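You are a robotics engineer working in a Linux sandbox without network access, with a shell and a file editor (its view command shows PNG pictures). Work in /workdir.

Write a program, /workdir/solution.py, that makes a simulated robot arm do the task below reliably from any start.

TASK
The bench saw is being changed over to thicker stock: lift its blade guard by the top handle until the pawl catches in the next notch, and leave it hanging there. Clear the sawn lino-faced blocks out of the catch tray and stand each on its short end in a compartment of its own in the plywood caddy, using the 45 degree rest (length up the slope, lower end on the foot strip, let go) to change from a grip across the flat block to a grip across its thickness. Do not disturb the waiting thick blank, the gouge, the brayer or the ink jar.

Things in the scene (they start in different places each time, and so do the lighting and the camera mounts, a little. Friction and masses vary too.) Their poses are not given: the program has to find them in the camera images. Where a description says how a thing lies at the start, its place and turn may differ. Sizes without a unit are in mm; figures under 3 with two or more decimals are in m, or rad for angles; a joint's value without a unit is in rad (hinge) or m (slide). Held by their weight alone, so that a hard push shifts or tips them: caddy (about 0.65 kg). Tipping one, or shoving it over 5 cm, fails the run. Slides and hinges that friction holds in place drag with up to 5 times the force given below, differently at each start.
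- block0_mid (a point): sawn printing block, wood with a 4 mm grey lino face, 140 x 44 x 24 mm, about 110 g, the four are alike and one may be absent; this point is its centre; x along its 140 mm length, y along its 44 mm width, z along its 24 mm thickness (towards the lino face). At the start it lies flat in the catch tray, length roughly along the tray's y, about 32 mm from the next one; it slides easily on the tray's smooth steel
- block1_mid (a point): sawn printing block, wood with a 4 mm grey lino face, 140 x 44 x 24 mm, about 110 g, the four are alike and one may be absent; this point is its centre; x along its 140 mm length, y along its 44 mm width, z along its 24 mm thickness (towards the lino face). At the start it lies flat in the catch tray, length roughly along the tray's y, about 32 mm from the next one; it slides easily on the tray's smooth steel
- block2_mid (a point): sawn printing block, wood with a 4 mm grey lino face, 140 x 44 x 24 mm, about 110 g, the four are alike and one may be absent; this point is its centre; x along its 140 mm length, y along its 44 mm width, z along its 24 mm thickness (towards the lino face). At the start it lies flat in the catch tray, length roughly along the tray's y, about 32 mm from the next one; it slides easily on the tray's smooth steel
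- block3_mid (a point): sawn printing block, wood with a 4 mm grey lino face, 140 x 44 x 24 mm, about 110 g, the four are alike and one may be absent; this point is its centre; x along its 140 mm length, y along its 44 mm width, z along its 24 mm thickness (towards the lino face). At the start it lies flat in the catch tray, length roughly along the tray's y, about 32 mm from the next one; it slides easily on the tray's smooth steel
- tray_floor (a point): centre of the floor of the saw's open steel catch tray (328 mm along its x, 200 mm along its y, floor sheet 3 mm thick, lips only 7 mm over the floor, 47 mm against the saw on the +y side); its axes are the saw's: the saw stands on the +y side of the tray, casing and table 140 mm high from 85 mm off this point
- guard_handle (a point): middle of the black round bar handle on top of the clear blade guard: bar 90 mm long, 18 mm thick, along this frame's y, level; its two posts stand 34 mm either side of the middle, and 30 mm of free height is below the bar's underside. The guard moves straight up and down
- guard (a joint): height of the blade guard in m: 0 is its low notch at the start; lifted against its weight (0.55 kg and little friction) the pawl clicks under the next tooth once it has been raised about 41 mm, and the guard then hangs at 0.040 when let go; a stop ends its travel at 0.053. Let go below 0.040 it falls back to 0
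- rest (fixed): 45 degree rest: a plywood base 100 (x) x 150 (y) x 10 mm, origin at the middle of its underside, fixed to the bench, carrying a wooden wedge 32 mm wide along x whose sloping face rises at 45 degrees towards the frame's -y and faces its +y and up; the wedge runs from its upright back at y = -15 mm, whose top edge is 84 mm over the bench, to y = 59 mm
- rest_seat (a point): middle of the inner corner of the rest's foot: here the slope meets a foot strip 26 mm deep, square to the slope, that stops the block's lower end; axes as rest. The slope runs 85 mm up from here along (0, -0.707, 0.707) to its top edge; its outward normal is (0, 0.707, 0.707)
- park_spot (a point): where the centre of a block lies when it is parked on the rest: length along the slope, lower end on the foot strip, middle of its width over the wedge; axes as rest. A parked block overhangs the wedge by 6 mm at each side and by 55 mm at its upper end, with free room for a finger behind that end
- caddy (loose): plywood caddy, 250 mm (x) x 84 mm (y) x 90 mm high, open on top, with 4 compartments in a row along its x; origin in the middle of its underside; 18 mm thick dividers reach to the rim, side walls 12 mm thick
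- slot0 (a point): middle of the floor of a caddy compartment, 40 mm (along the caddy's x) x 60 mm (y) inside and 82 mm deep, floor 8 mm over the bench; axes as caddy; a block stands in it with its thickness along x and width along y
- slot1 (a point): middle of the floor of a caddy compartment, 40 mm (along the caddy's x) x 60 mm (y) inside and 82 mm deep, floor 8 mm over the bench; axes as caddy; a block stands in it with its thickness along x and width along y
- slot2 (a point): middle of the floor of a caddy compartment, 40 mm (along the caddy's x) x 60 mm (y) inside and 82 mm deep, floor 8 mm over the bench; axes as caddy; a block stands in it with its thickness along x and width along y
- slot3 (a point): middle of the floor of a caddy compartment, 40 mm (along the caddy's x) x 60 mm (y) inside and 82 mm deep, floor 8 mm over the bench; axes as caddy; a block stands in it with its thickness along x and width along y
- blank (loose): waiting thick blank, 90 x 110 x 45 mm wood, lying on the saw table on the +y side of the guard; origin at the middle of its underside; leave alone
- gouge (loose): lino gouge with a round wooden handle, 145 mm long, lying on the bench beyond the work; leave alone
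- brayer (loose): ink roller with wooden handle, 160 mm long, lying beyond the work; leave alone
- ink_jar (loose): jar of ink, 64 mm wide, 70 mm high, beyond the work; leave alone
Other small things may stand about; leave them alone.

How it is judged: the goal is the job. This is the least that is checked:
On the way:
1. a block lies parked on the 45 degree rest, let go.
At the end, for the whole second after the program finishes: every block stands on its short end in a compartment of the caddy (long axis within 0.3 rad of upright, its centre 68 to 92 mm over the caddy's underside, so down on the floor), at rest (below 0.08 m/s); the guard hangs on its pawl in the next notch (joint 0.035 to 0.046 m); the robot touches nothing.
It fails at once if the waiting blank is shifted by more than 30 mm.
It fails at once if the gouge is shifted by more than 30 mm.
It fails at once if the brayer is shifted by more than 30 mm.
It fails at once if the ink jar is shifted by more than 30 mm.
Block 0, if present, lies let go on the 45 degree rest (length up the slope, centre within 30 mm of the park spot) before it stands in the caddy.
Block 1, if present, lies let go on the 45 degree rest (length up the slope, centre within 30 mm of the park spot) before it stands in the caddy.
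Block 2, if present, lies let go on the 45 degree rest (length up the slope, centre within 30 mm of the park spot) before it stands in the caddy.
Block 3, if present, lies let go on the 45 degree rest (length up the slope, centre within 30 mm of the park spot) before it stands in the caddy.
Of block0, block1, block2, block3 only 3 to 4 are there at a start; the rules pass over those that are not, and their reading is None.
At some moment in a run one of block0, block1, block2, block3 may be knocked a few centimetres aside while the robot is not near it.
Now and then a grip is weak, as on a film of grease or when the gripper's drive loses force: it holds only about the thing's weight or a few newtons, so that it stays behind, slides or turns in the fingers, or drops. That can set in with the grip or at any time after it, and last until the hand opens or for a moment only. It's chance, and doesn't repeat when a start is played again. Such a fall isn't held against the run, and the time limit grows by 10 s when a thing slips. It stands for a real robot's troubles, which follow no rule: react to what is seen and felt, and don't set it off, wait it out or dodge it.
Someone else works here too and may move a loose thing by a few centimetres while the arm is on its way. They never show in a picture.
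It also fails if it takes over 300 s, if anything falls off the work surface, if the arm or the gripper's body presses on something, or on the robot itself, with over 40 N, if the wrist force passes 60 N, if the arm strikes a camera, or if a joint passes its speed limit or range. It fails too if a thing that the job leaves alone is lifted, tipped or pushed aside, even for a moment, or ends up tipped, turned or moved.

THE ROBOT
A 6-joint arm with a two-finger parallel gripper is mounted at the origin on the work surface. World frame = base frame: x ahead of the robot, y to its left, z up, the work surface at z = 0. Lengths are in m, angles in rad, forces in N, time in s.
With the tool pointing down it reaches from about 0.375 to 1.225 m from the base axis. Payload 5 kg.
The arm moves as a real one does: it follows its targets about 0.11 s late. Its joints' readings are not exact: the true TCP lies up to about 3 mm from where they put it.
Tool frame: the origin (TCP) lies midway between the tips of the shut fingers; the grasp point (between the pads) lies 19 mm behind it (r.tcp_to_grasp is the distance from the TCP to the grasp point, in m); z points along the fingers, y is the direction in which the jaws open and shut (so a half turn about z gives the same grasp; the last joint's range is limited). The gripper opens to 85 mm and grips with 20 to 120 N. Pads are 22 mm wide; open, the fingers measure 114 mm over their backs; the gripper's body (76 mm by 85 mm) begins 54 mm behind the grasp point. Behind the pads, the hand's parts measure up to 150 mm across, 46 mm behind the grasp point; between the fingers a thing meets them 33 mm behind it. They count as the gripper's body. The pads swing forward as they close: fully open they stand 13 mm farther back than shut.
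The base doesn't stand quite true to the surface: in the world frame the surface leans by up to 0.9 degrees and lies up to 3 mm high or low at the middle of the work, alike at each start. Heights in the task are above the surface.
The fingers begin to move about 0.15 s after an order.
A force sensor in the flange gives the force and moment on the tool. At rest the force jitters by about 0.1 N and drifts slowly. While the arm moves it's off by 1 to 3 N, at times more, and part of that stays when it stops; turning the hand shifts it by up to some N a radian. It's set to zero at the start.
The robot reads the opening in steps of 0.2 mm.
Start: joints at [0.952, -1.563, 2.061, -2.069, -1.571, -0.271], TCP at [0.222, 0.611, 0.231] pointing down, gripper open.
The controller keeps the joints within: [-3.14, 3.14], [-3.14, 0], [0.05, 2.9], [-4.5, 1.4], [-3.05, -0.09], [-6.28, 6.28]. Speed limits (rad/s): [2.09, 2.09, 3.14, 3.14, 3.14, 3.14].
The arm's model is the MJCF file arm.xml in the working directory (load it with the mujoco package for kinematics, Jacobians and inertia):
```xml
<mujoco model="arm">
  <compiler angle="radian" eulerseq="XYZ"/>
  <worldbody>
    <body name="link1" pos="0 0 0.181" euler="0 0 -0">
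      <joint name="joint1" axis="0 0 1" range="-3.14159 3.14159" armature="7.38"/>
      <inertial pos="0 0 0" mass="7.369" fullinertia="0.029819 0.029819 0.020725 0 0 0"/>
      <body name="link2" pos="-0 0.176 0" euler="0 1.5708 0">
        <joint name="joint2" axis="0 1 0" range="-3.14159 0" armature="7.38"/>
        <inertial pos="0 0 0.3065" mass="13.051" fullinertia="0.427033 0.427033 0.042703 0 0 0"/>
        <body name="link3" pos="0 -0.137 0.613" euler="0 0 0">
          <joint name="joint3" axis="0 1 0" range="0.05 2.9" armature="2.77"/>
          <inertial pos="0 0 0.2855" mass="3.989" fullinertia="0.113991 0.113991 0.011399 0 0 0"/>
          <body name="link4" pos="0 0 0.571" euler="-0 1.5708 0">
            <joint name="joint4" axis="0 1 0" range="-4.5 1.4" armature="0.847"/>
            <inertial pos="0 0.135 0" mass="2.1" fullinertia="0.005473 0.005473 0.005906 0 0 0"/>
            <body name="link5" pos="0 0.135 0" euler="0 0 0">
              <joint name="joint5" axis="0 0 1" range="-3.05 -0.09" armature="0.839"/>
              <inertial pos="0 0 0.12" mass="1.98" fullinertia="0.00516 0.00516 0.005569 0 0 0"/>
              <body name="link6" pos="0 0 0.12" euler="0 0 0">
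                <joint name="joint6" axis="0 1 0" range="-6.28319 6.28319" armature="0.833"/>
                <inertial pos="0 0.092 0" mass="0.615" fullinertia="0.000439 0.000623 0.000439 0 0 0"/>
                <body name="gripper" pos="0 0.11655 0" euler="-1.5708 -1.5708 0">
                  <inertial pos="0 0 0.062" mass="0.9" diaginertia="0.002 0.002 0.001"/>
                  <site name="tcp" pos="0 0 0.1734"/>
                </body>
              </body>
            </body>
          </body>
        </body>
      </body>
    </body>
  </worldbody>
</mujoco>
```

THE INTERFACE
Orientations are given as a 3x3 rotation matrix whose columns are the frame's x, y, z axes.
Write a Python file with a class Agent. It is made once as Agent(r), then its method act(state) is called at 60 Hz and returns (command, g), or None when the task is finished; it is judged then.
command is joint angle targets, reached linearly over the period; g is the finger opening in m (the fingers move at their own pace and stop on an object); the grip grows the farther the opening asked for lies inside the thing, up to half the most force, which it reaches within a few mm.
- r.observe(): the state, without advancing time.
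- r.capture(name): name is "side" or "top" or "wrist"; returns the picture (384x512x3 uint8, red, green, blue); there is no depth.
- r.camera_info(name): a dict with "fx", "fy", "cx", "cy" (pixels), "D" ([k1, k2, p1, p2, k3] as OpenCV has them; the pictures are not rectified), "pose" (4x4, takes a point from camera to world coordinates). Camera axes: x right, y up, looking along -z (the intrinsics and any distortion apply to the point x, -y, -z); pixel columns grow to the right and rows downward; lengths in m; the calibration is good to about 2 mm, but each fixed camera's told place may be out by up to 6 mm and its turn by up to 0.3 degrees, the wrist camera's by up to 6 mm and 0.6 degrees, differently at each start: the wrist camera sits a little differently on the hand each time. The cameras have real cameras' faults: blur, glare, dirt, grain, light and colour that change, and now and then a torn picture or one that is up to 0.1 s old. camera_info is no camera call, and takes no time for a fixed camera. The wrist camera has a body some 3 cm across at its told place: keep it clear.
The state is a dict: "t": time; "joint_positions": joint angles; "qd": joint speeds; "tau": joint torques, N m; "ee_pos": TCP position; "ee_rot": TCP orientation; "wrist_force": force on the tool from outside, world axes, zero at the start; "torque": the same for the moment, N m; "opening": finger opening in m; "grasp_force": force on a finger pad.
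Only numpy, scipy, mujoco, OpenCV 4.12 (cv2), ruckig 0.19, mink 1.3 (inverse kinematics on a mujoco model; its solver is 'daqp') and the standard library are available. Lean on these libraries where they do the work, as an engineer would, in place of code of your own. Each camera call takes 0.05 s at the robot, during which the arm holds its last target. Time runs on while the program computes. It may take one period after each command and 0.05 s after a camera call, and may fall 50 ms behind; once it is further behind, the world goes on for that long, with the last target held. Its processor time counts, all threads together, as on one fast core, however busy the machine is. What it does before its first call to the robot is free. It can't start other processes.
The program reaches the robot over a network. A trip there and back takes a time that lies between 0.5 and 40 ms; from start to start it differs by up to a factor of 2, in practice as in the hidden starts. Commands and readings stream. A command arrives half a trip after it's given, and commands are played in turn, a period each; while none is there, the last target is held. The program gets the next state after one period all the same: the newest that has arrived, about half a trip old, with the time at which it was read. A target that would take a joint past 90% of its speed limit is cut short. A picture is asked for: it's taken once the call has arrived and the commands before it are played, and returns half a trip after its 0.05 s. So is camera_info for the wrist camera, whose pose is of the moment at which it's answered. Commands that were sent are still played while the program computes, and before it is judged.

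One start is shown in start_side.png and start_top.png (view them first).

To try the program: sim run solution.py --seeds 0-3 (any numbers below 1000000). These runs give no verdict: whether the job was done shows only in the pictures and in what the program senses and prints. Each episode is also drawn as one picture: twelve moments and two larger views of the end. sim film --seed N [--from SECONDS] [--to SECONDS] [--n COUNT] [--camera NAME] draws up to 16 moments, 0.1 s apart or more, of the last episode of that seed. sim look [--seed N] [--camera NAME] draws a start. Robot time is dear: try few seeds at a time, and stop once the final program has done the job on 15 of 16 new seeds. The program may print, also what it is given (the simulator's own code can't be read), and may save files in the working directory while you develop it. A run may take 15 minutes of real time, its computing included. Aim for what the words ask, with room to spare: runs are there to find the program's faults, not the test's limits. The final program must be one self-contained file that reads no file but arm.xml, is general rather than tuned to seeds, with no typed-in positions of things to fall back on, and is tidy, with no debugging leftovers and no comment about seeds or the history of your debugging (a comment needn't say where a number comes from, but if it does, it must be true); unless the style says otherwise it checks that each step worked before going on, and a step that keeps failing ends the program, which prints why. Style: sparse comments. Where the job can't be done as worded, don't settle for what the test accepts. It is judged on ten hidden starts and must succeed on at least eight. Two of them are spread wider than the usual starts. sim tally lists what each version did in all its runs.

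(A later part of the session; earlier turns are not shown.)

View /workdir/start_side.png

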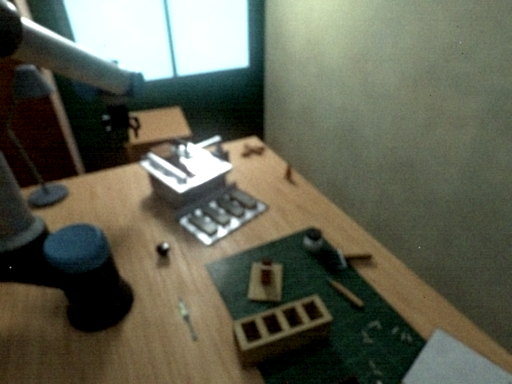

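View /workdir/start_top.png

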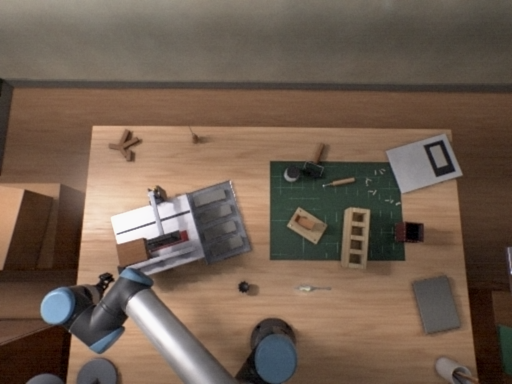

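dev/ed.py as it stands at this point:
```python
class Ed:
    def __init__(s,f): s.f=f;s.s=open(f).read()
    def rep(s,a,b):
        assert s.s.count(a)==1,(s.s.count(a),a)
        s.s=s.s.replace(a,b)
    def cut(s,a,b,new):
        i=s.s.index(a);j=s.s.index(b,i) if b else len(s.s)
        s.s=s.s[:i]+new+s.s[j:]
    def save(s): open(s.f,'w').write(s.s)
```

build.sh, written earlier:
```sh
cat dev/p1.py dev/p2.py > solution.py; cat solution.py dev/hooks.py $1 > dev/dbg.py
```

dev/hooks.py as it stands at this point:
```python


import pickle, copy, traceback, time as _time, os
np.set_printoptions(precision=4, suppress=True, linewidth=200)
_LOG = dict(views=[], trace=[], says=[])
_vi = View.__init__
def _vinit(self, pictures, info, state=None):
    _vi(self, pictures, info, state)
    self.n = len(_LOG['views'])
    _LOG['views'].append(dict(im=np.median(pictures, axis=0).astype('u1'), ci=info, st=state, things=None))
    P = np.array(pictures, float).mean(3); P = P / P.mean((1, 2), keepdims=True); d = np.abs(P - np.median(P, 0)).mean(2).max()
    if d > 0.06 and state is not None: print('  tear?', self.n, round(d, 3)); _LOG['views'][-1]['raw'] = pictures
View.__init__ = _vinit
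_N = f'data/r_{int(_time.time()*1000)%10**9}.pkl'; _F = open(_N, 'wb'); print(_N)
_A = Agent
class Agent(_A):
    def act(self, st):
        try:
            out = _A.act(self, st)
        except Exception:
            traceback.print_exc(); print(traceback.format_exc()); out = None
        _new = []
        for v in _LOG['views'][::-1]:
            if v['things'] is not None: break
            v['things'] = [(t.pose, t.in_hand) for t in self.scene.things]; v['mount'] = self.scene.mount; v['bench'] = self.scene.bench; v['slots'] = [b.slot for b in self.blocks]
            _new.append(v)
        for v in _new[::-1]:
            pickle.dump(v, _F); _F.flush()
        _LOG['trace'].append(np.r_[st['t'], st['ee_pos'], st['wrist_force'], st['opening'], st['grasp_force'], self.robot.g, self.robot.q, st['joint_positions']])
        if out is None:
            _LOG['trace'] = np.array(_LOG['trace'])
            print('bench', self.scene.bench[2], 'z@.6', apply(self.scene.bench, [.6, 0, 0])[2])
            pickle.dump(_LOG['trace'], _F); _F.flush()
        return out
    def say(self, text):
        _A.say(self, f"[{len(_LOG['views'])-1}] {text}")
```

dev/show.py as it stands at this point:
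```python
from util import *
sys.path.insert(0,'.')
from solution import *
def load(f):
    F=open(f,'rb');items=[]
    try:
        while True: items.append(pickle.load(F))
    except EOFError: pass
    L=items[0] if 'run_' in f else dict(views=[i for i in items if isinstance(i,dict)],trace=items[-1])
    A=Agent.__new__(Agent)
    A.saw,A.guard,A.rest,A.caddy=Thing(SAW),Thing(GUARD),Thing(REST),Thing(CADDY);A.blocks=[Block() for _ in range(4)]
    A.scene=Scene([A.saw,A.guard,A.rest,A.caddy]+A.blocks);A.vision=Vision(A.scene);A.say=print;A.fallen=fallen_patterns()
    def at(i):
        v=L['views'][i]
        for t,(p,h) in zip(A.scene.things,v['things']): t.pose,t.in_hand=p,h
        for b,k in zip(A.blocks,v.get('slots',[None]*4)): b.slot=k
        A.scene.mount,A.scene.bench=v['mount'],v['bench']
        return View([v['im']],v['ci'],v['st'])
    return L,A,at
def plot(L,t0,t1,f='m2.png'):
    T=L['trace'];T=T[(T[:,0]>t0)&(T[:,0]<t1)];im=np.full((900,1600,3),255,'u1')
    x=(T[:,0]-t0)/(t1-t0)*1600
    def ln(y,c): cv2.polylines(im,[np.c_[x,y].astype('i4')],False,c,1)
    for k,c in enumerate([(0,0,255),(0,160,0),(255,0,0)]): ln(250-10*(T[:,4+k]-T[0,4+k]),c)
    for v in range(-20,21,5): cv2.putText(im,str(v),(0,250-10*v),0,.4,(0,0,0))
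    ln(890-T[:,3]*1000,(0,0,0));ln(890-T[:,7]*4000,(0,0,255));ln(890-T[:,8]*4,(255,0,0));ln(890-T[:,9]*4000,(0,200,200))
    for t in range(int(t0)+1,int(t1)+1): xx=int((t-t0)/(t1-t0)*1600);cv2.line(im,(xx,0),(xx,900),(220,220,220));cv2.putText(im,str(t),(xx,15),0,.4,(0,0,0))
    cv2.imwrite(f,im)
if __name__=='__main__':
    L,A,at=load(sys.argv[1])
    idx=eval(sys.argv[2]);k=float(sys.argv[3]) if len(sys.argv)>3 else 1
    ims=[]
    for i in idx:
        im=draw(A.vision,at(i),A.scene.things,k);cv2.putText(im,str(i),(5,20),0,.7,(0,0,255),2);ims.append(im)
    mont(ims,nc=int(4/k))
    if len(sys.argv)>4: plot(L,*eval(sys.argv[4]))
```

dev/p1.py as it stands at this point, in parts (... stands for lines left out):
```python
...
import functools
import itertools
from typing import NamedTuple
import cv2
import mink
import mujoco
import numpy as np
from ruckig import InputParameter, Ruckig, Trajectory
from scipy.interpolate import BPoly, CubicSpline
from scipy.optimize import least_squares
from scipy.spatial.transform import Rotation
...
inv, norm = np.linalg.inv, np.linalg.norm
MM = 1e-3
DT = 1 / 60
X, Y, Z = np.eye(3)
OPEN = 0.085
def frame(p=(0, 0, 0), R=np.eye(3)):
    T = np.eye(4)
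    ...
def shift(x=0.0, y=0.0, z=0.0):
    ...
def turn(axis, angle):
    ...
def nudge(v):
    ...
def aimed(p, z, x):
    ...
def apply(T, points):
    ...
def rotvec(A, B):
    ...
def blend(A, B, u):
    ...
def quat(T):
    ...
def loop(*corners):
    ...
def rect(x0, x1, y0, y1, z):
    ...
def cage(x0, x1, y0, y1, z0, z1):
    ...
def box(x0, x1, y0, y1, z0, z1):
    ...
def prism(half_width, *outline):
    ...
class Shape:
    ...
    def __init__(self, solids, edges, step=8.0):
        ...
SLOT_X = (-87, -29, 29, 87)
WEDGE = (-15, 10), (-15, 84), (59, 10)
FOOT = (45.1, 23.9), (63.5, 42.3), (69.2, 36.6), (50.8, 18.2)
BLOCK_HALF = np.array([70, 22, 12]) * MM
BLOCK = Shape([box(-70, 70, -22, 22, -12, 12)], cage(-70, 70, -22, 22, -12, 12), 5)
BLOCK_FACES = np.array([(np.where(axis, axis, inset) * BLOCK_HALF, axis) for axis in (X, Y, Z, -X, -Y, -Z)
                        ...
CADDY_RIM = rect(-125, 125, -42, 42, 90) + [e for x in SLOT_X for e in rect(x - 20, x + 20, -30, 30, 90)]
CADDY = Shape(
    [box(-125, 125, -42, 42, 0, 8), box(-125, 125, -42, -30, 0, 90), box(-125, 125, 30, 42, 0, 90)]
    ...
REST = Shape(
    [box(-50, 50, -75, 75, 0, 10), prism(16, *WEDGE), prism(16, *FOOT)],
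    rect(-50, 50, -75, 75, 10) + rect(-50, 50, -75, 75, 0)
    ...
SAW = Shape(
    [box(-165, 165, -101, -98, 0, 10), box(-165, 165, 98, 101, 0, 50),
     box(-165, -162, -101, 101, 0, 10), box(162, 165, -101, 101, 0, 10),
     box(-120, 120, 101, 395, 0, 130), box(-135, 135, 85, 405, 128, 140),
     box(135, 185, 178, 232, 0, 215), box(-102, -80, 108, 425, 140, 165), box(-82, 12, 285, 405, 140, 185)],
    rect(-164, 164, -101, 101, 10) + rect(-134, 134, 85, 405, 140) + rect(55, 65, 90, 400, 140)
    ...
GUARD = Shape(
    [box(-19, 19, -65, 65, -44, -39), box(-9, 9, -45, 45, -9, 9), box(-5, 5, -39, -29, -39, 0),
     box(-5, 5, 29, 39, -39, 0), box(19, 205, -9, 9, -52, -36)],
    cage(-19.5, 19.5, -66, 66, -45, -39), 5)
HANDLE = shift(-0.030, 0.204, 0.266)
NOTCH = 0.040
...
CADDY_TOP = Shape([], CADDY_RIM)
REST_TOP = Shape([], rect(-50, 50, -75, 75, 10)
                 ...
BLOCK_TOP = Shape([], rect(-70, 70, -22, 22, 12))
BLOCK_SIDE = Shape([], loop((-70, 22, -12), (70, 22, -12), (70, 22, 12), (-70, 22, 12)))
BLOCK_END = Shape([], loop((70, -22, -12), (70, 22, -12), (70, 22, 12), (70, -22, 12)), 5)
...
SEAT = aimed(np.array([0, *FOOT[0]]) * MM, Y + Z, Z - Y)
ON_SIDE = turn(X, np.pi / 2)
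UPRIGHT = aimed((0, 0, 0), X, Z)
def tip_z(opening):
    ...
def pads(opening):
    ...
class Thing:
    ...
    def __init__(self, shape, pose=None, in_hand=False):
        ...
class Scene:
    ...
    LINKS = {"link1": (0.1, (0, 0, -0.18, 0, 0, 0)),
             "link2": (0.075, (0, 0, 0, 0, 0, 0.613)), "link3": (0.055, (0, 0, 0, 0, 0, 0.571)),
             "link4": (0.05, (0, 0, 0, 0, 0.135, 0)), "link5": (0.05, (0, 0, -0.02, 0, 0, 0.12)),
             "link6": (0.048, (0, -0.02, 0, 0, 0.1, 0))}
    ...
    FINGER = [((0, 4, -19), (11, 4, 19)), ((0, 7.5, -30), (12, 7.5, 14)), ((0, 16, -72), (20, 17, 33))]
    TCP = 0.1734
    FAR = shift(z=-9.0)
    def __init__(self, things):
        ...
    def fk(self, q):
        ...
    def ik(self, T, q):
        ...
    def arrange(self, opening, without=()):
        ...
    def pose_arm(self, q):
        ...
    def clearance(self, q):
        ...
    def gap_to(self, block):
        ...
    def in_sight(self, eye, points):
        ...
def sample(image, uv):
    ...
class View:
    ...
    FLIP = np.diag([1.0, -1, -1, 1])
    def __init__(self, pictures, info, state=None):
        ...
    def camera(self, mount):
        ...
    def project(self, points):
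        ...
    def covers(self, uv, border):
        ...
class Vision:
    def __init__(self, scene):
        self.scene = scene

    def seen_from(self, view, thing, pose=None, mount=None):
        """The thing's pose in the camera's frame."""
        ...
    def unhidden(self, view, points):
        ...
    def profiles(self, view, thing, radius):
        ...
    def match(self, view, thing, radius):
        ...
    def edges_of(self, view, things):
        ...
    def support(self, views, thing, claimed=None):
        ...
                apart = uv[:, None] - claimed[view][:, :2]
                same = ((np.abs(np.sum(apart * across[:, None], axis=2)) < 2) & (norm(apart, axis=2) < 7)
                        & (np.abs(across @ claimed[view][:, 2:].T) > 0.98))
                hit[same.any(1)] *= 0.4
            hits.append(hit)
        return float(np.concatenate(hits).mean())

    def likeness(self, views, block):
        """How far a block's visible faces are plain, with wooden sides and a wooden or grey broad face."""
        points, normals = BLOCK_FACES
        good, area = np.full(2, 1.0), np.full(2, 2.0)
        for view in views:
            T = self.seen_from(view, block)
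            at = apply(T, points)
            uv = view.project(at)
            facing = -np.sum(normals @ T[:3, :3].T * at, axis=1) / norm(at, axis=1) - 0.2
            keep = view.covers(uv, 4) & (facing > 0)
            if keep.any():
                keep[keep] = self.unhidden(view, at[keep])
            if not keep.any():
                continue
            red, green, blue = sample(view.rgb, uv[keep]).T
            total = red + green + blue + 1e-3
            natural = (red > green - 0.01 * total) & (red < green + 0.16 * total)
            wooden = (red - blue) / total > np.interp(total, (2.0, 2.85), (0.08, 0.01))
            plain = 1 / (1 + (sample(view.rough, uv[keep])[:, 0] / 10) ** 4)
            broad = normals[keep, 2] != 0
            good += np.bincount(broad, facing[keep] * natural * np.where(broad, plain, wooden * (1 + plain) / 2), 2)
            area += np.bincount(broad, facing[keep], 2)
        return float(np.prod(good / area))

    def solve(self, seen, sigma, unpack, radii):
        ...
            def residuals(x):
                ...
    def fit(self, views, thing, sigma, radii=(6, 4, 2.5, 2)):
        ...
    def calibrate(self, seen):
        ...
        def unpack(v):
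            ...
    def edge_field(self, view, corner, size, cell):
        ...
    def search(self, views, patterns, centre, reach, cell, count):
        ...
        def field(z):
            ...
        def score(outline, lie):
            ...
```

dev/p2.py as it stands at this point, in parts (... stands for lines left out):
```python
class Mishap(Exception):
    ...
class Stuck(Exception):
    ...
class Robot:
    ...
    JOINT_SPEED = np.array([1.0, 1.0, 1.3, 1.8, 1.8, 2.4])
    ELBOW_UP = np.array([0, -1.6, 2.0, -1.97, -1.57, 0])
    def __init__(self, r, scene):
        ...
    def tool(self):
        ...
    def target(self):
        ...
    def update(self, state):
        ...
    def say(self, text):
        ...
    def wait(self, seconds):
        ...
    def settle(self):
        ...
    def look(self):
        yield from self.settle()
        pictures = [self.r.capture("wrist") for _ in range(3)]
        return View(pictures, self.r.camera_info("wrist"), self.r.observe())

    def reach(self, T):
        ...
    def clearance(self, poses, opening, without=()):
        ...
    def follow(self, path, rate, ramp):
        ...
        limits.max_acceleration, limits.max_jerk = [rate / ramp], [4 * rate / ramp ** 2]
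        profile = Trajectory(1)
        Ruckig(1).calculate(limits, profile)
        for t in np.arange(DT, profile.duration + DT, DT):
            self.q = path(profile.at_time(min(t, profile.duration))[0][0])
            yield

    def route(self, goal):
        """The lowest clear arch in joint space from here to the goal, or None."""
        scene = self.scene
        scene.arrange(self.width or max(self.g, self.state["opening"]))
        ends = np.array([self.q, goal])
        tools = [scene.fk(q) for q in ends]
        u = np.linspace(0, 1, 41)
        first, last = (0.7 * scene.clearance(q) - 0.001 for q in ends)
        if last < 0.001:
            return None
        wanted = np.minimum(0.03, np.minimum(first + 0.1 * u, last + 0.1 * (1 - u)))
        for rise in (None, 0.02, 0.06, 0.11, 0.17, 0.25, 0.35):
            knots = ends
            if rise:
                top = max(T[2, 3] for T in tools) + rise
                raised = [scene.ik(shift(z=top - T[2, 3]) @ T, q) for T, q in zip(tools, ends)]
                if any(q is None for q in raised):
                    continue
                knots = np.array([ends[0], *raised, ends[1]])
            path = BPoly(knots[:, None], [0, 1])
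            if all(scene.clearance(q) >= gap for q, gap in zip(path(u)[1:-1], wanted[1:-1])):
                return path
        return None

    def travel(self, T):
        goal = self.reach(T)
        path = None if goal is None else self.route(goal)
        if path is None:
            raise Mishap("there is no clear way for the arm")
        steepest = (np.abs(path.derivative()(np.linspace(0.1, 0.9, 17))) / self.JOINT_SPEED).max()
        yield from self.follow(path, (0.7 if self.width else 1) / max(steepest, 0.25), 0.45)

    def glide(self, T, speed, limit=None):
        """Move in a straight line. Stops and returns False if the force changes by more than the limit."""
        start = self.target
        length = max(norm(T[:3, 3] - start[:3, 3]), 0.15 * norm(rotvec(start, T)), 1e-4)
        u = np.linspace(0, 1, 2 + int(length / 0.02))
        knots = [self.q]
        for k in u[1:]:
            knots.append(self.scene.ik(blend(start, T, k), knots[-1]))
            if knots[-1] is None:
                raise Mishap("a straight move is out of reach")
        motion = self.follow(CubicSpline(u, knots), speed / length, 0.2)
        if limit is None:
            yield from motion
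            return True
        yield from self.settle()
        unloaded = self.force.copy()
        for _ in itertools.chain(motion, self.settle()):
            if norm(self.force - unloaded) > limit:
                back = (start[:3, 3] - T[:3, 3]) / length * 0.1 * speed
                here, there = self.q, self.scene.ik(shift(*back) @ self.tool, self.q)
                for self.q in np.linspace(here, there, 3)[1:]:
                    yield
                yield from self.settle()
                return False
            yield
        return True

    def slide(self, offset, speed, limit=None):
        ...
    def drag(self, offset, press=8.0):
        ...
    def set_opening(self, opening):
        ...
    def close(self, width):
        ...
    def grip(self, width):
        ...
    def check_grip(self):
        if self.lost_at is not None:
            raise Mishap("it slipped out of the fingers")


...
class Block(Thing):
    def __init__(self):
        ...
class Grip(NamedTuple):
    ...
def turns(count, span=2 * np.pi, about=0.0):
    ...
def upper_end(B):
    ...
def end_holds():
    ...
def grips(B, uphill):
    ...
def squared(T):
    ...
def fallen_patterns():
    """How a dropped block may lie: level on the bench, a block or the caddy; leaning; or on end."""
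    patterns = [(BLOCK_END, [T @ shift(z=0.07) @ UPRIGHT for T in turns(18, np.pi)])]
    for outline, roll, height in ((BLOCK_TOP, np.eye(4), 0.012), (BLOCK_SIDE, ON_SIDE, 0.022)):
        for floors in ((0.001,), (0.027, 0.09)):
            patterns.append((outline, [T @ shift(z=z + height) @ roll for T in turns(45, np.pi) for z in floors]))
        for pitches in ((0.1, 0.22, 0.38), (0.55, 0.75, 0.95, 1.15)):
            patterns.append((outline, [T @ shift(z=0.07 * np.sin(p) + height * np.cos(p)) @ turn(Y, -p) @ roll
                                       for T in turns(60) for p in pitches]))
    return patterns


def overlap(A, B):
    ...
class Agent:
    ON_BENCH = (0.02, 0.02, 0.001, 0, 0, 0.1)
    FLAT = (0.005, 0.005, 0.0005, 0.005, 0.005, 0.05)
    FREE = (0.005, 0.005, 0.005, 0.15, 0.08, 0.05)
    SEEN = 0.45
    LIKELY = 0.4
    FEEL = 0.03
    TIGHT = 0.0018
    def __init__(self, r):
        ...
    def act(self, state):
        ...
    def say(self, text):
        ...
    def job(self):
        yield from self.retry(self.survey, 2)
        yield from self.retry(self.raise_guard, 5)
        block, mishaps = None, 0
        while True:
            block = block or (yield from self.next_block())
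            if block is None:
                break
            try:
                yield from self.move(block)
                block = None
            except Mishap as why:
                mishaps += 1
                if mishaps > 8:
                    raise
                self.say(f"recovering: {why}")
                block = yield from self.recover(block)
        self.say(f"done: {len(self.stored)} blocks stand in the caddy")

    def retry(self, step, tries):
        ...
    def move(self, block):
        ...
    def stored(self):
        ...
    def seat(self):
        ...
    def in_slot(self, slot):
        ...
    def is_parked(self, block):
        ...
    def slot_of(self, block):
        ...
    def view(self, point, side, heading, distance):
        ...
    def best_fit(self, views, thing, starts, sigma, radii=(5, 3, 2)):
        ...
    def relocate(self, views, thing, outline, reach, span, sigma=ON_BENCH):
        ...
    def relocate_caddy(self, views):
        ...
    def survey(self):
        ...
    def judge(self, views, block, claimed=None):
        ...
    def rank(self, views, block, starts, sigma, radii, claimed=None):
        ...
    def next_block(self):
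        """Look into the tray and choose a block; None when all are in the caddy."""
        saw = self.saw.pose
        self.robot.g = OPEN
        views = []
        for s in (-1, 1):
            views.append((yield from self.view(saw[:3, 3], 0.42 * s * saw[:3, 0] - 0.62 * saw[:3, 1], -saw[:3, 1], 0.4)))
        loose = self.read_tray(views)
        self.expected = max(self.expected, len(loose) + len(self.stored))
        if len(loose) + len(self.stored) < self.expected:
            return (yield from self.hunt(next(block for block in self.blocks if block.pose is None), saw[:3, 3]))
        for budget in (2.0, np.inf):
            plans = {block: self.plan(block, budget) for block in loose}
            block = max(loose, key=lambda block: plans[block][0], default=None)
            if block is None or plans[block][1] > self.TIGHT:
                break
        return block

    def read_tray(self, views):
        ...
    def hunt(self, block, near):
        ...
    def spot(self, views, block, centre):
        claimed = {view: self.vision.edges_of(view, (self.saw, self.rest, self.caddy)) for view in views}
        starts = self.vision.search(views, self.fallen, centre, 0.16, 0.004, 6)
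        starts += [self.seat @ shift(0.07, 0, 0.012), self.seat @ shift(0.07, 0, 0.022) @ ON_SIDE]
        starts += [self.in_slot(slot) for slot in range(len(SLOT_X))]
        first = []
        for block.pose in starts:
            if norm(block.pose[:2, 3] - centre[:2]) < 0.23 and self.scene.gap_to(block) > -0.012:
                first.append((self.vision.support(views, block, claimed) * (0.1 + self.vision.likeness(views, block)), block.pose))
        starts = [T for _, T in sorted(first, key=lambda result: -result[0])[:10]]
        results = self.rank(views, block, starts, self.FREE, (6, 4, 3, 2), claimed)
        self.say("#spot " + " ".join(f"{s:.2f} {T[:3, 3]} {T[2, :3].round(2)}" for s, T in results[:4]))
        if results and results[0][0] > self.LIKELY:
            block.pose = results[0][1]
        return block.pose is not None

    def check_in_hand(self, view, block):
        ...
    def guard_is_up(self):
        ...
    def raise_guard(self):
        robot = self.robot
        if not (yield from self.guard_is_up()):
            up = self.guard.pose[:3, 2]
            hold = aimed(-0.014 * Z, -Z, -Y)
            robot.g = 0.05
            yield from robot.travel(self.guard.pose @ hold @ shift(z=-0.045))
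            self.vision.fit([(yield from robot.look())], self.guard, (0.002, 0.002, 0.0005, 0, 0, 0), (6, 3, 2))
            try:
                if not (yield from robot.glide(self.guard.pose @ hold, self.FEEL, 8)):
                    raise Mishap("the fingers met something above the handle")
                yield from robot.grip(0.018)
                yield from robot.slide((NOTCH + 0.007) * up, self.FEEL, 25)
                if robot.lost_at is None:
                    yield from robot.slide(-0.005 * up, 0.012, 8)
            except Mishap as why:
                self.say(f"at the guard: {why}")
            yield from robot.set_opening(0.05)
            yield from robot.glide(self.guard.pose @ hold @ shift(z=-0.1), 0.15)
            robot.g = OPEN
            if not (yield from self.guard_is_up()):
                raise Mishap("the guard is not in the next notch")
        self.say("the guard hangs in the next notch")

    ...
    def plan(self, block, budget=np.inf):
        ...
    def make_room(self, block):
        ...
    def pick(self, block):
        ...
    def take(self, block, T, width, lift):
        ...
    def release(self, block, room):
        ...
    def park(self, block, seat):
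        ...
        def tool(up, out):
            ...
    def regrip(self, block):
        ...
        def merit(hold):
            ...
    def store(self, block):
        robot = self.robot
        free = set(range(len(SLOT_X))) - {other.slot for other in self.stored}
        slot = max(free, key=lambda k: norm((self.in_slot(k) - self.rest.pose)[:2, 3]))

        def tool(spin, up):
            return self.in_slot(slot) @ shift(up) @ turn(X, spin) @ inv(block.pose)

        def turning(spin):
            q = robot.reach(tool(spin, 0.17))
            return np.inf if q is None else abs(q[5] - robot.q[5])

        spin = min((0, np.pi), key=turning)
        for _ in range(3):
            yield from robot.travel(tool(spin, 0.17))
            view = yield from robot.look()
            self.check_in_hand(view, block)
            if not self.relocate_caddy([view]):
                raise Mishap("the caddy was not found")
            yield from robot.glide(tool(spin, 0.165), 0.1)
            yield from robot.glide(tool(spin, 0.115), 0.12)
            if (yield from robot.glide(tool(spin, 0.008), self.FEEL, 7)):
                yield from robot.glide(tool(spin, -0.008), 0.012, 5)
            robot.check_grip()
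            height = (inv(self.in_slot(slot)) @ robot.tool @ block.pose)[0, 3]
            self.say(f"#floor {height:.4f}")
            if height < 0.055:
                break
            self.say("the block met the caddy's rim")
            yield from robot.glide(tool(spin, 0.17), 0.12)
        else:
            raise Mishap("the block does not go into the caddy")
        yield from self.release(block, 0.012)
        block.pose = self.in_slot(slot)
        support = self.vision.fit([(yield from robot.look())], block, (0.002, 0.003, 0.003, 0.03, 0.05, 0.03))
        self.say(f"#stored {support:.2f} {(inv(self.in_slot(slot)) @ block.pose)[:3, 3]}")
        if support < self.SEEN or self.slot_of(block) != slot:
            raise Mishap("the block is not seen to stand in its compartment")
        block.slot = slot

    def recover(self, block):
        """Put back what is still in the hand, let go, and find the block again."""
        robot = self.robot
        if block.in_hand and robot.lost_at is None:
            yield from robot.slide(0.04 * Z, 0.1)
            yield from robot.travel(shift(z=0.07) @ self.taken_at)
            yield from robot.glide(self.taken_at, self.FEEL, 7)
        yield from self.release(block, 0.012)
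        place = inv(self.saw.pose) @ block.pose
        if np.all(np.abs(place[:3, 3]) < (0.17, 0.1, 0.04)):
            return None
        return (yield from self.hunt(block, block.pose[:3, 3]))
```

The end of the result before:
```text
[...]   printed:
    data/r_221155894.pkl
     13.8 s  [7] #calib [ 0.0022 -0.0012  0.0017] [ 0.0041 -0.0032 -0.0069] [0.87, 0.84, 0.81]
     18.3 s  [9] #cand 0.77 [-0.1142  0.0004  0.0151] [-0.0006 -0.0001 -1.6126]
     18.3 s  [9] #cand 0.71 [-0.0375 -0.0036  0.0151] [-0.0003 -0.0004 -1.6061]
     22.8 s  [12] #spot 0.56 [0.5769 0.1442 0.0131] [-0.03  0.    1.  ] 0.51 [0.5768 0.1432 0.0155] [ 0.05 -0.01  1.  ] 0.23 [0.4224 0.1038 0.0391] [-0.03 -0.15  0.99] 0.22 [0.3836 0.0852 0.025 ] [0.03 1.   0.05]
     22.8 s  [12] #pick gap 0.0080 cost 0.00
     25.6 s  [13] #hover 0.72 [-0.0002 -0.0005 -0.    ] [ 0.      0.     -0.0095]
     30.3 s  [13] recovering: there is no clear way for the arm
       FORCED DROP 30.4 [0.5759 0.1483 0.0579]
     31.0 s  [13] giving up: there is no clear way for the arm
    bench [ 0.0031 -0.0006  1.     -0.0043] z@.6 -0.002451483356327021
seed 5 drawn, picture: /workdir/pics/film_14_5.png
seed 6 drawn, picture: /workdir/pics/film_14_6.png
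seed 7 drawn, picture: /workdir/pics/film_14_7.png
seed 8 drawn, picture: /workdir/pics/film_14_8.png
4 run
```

```bash
cd /workdir; python3 - <<'E'
import sys;sys.path.insert(0,'dev')
from ed import Ed
e=Ed('dev/hooks.py')
e.rep("_N = f'data/r_{int(_time.time()*1000)%10**9}.pkl'","_N = f'data/r_{int(_time.time())%10**6}_{os.urandom(2).hex()}.pkl'")
e.rep(".mean(2).max()\n    if d > 0.06 and state is not None: print('  tear?', self.n, round(d, 3)); _LOG['views'][-1]['raw'] = pictures",".mean((0, 2)); d = d.max() / np.median(d)\n    if d > 3 and state is not None: print('  tear?', self.n, round(d, 3)); [cv2.imwrite(f'{_N}_tear{self.n}_{i}.png', p[..., ::-1]) for i, p in enumerate(pictures)]")
e.rep("im=np.median(pictures, axis=0).astype('u1')","im=cv2.imencode('.png', np.median(pictures, axis=0).astype('u1'), [cv2.IMWRITE_PNG_COMPRESSION, 1])[1]")
e.save()
e=Ed('dev/show.py')
e.rep("except EOFError","except Exception")
e.rep("View([v['im']]","View([v['im'] if v['im'].ndim==3 else cv2.imdecode(v['im'],1)]")
e.save()
E
ls -la data; python3 dev/show.py data/r_221155900.pkl "[16,17,18,19,26,27,28,14]" 1; cp m.png m2.png; python3 dev/show.py data/r_221155893.pkl "[1,3,6,8,9,10,11,12]" 1
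```

View /workdir/m.png

View /workdir/m2.png

```text
total 250372
drwxr-xr-x 2 agent agent     4096 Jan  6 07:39 .
drwxr-xr-x 5 agent agent     4096 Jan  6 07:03 ..
-rw-r--r-- 1 agent agent 17696282 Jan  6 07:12 caps.pkl
-rw-r--r-- 1 agent agent 34978978 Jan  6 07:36 r_220521608.pkl
-rw-r--r-- 1 agent agent 15179895 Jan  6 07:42 r_221155893.pkl
-rw-r--r-- 1 agent agent  8558131 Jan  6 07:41 r_221155894.pkl
-rw-r--r-- 1 agent agent 67108864 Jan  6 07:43 r_221155900.pkl
-rw-r--r-- 1 agent agent 23048024 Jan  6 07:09 run_219342574.pkl
-rw-r--r-- 1 agent agent 23200025 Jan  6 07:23 run_220204115.pkl
-rw-r--r-- 1 agent agent 28264671 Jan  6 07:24 run_220277293.pkl
-rw-r--r-- 1 agent agent 28273295 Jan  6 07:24 run_220292429.pkl
-rw-r--r-- 1 agent agent 10043942 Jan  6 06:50 survey0.pkl
```

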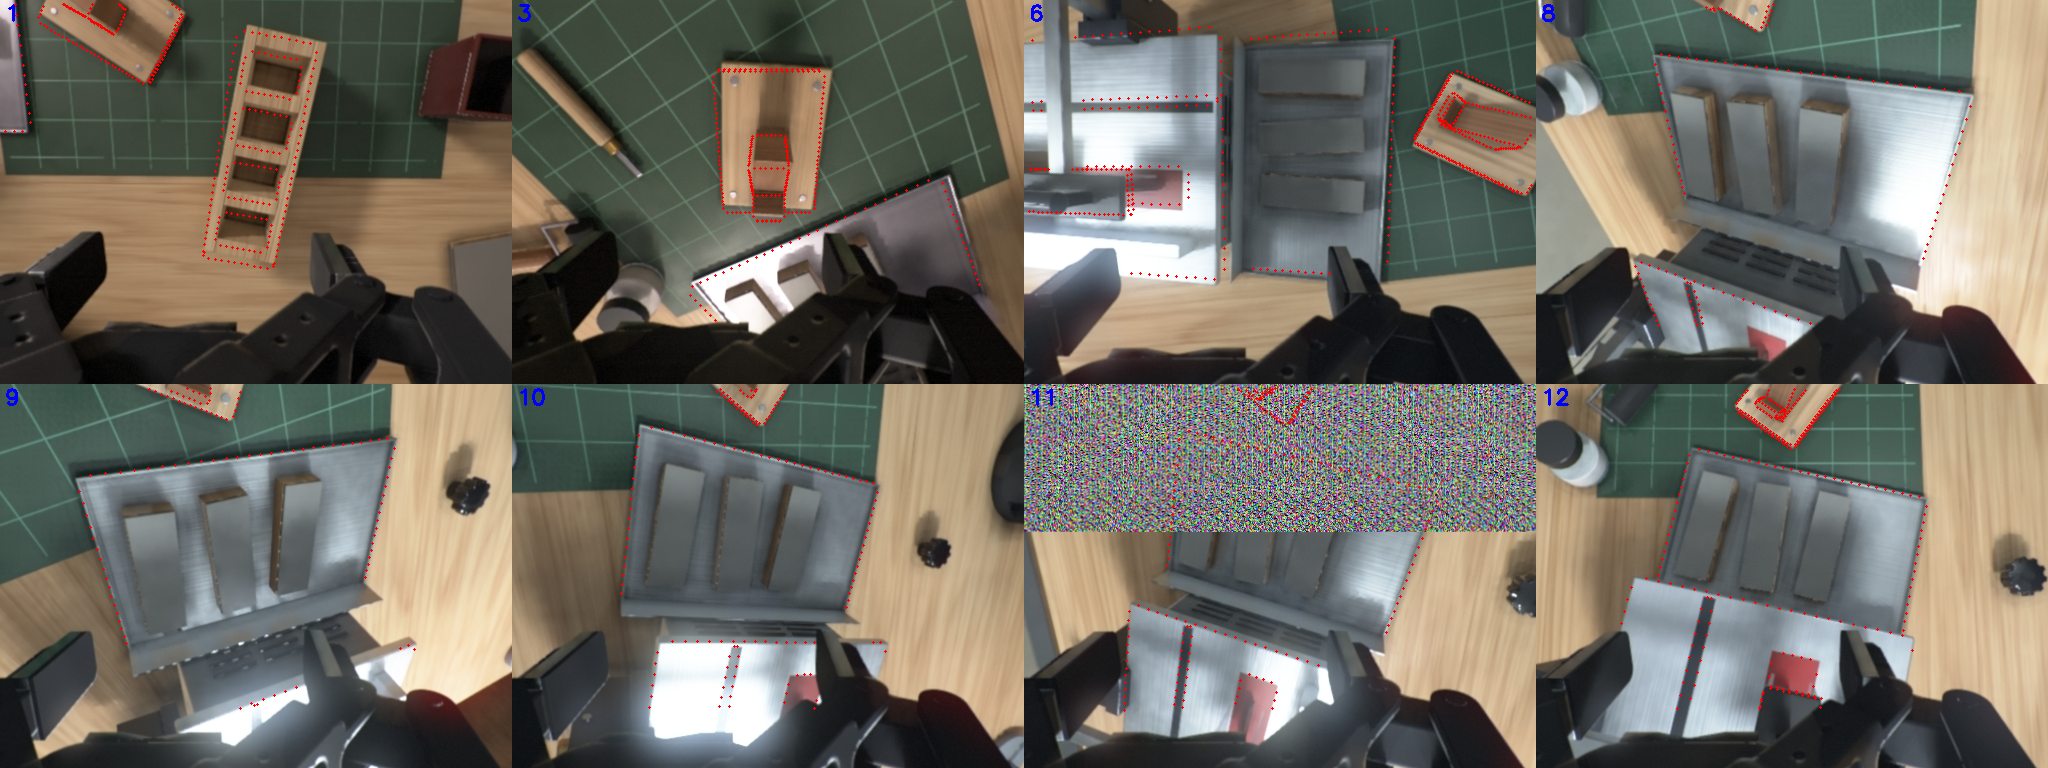

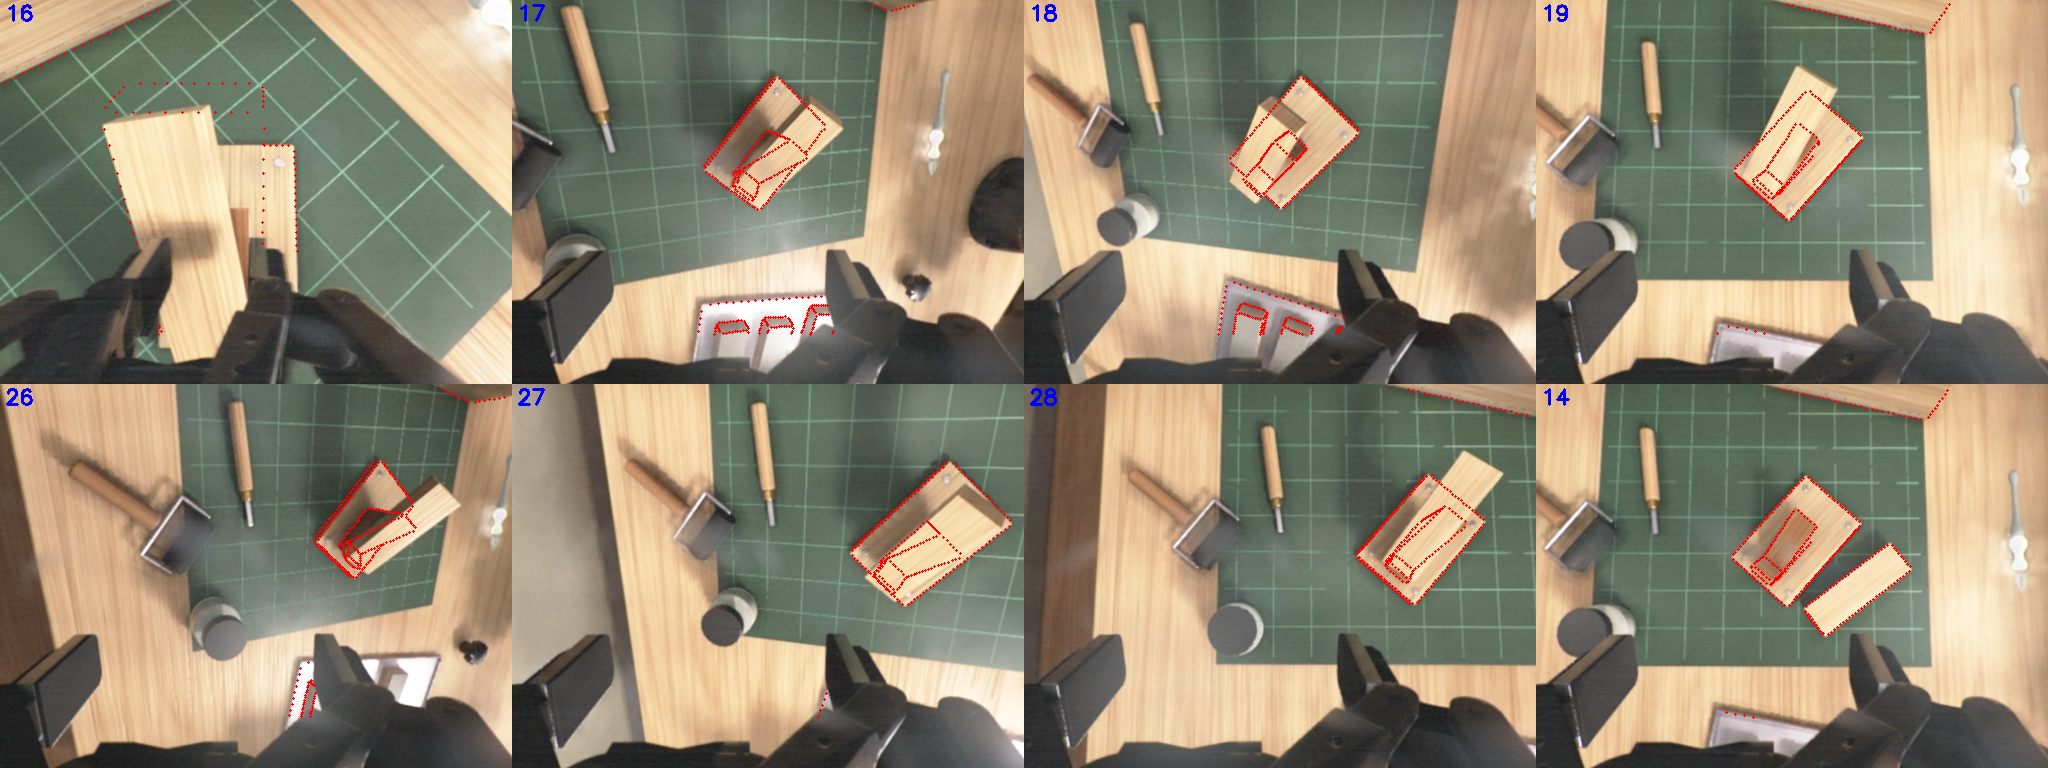

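```bash
cd /workdir; python3 - <<'E'
import sys;sys.path.insert(0,'dev')
from ed import Ed
e=Ed('dev/p1.py')
e.rep('''        self.scene = scene

    def seen_from''','''        self.scene = scene
        self.white = np.ones(3)

    def seen_from''')
e.rep("red, green, blue = sample(view.rgb, uv[keep]).T","rgb = sample(view.rgb, uv[keep])\n            red, green, blue = (rgb / np.where(rgb.max(1, keepdims=True) > 0.97, 1, self.white)).T")
e.rep("red > green - 0.01 * total","red > green - 0.025 * total")
e.rep("(0.08, 0.01)","(0.07, 0.01)")
e.rep('''    def likeness(''','''    def balance(self, views, thing, grey_points):
        """Take the colour of the light from points of a thing that are grey."""
        rgb = np.vstack([sample(view.rgb, view.project(apply(self.seen_from(view, thing), grey_points)))
                         for view in views])
        rgb = rgb[rgb.max(1) < 0.95] + 1e-3
        if len(rgb) > 20:
            self.white = np.median(rgb / rgb.mean(1, keepdims=True), axis=0)

    def likeness(''')
e.rep("HANDLE =","TRAY_FLOOR = np.array(list(itertools.product(range(-150, 151, 15), range(-80, 81, 20), [3]))) * MM\nHANDLE =")
e.save()
e=Ed('dev/p2.py')
e.rep("        loose = self.read_tray(views)\n","        self.vision.balance(views, self.saw, TRAY_FLOOR)\n        loose = self.read_tray(views)\n")
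e.cut('    def route(','    def travel','''    def arches(self, goal):
        """Paths in joint space from here to the goal, lowest first."""
        ends = [self.q, goal]
        yield BPoly(np.array(ends)[:, None], [0, 1])
        tools = [self.scene.fk(q) for q in ends]
        for rise, along_tool in itertools.product((0.02, 0.06, 0.11, 0.17, 0.25, 0.35), (0, 1)):
            top = max(T[2, 3] for T in tools) + rise
            ups = [Z - along_tool * T[:3, 2] * (1, 1, 0) for T in tools]
            raised = [self.scene.ik(shift(*(top - T[2, 3]) * up) @ T, q) for T, up, q in zip(tools, ups, ends)]
            if all(q is not None for q in raised):
                yield BPoly(np.array([self.q, *raised, goal])[:, None], [0, 1])

    def route(self, goal):
        """The lowest path that keeps well clear of things, else the clearest one that will do, else None."""
        scene = self.scene
        scene.arrange(self.width or max(self.g, self.state["opening"]))
        first, last = scene.clearance(self.q), scene.clearance(goal)
        if last < 0.003:
            return None
        u = np.linspace(0, 1, 41)[1:-1]
        wanted = np.minimum(0.03, np.minimum(0.7 * first + 0.1 * u, 0.7 * last + 0.1 * (1 - u)))
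        best, best_gap = None, min(0.005, first - 0.001)
        for path in self.arches(goal):
            gaps = np.array([scene.clearance(q) for q in path(u)])
            if np.all(gaps >= wanted):
                return path
            if gaps.min() > best_gap:
                best, best_gap = path, gaps.min() + 0.002
        return best

''')
e.rep('''                yield from self.settle()
                return False
            yield
''','''                yield from self.settle()
                return False
            self.check_grip()
            yield
''')
e.rep("        if self.lost_at is not None:\n            raise","        if self.width and self.lost_at is not None:\n            raise")
e.rep('''                if robot.lost_at is None:
                    yield from robot.slide(-0.005 * up, 0.012, 8)
''','''                yield from robot.slide(-0.005 * up, 0.012, 8)
''')
e.cut("        for pitches in (","    return patterns","""        for pitches, z in (((0.1, 0.22, 0.38), 0.001), ((0.55, 0.75, 0.95, 1.15), 0.001), ((0.3, 0.57), 0.035)):
            lies = [shift(z=z + 0.07 * np.sin(p) + height * np.cos(p)) @ turn(Y, -p) @ roll for p in pitches]
            patterns.append((outline, [T @ lie for T in turns(60) for lie in lies]))
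""")
e.rep('''        results = self.rank(views, block, starts, self.FREE, (6, 4, 3, 2), claimed)
''','''        results = self.rank(views, block, starts, self.FREE, (6, 4, 3, 2), claimed)
        if results and results[0][0] < 0.65:
            T = results[0][1]
            starts = [T] + [T @ nudge(s * v) for v in np.diag([0.012, 0.006, 0.008, 0.35, 0.2, 0.08]) for s in (-1, 1)]
            results = self.rank(views, block, starts, self.FREE, (6, 4, 2), claimed)
''')
e.cut("        while True:\n            block = block or","        self.say(f\"done","""        while True:
            try:
                if block is not None:
                    block = yield from self.recover(block)
                block = block or (yield from self.next_block())
                if block is None:
                    break
                yield from self.move(block)
                block = None
            except Mishap as why:
                mishaps += 1
                if mishaps > 8:
                    raise
                self.say(f"recovering: {why}")
""")
e.rep('''        yield from self.release(block, 0.012)
        place = inv(self.saw.pose) @ block.pose
        if np.all(np.abs(place[:3, 3]) < (0.17, 0.1, 0.04)):
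            return None
''','''        yield from self.release(block, 0.012)
        if block.pose is None or np.all(np.abs((inv(self.saw.pose) @ block.pose)[:3, 3]) < (0.17, 0.1, 0.06)):
            return None
''')
e.save()
E
sh dev/build.sh dev/drop.py
cat > dev/t7.py <<'E'
from show import *
L,A,at=load('data/r_221155893.pkl');vs=[at(8),at(9)];A.vision.balance(vs,A.saw,TRAY_FLOOR);print(A.vision.white);A.read_tray(vs)
L,A,at=load('data/r_221155900.pkl');vs=[at(8),at(9)];A.vision.balance(vs,A.saw,TRAY_FLOOR);print(A.vision.white);A.read_tray(vs)
for i in (19,22,28):
    vs=[at(k) for k in (i-2,i-1,i)];at(i-1);b=[b for b in A.blocks if b.pose is None][0];t=time.time();A.spot(vs,b,np.array([.5,-.14,.03]));print(time.time()-t)
E
python3 dev/t7.py | cut -c1-200
```

```text
[0.9514 1.0122 1.0356]
#cand 0.76 [-0.0386 -0.0023  0.015 ] [-0.0004  0.0003  1.5386]
#cand 0.75 [0.1162 0.004  0.0149] [-0.0003  0.0004  1.5331]
#cand 0.75 [0.0372 0.0017 0.015 ] [-0.0003  0.0003  1.6314]
#cand 0.01 [-0.1256 -0.0356  0.0149] [ 0.     -0.      1.5671]
[1.0497 0.9861 0.9537]
#cand 0.79 [-0.1143  0.0048  0.0144] [-0.0007  0.0001  1.6004]
#cand 0.67 [0.0411 0.0079 0.0143] [-0.0003  0.0001  1.5163]
#cand 0.61 [-0.0404 -0.0077  0.0144] [-0.0007  0.0004  1.5012]
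#cand 0.55 [0.1122 0.0082 0.0143] [-0.0007  0.0004  1.5924]
#spot 0.66 [ 0.5261 -0.1578  0.0844] [ 0.51 -0.08  0.85] 0.35 [ 0.5263 -0.152   0.0989] [ 0.   -0.07  1.  ] 0.13 [ 0.5293 -0.1527  0.0803] [ 0.54 -0.06  0.84] 0.03 [ 0.5279 -0.1814  0.0651] [ 0.69  0.
5.725434303283691
#spot 0.25 [ 0.3699 -0.2771  0.1114] [-0.02  0.96  0.27] 0.24 [ 0.362  -0.2757  0.1112] [-0.02  0.99  0.15] 0.24 [ 0.3792 -0.2789  0.1136] [-0.02  1.   -0.07] 0.24 [ 0.3743 -0.2778  0.1114] [-0.01  1.
7.67886757850647
#spot 0.70 [ 0.5253 -0.1571  0.0844] [ 0.52 -0.12  0.85] 0.36 [ 0.5294 -0.1552  0.1001] [-0.03  0.14  0.99] 0.29 [ 0.5347 -0.1658  0.0804] [0.56 0.   0.83] 0.29 [ 0.5336 -0.1444  0.0759] [ 0.51 -0.12 
4.8528056144714355
```

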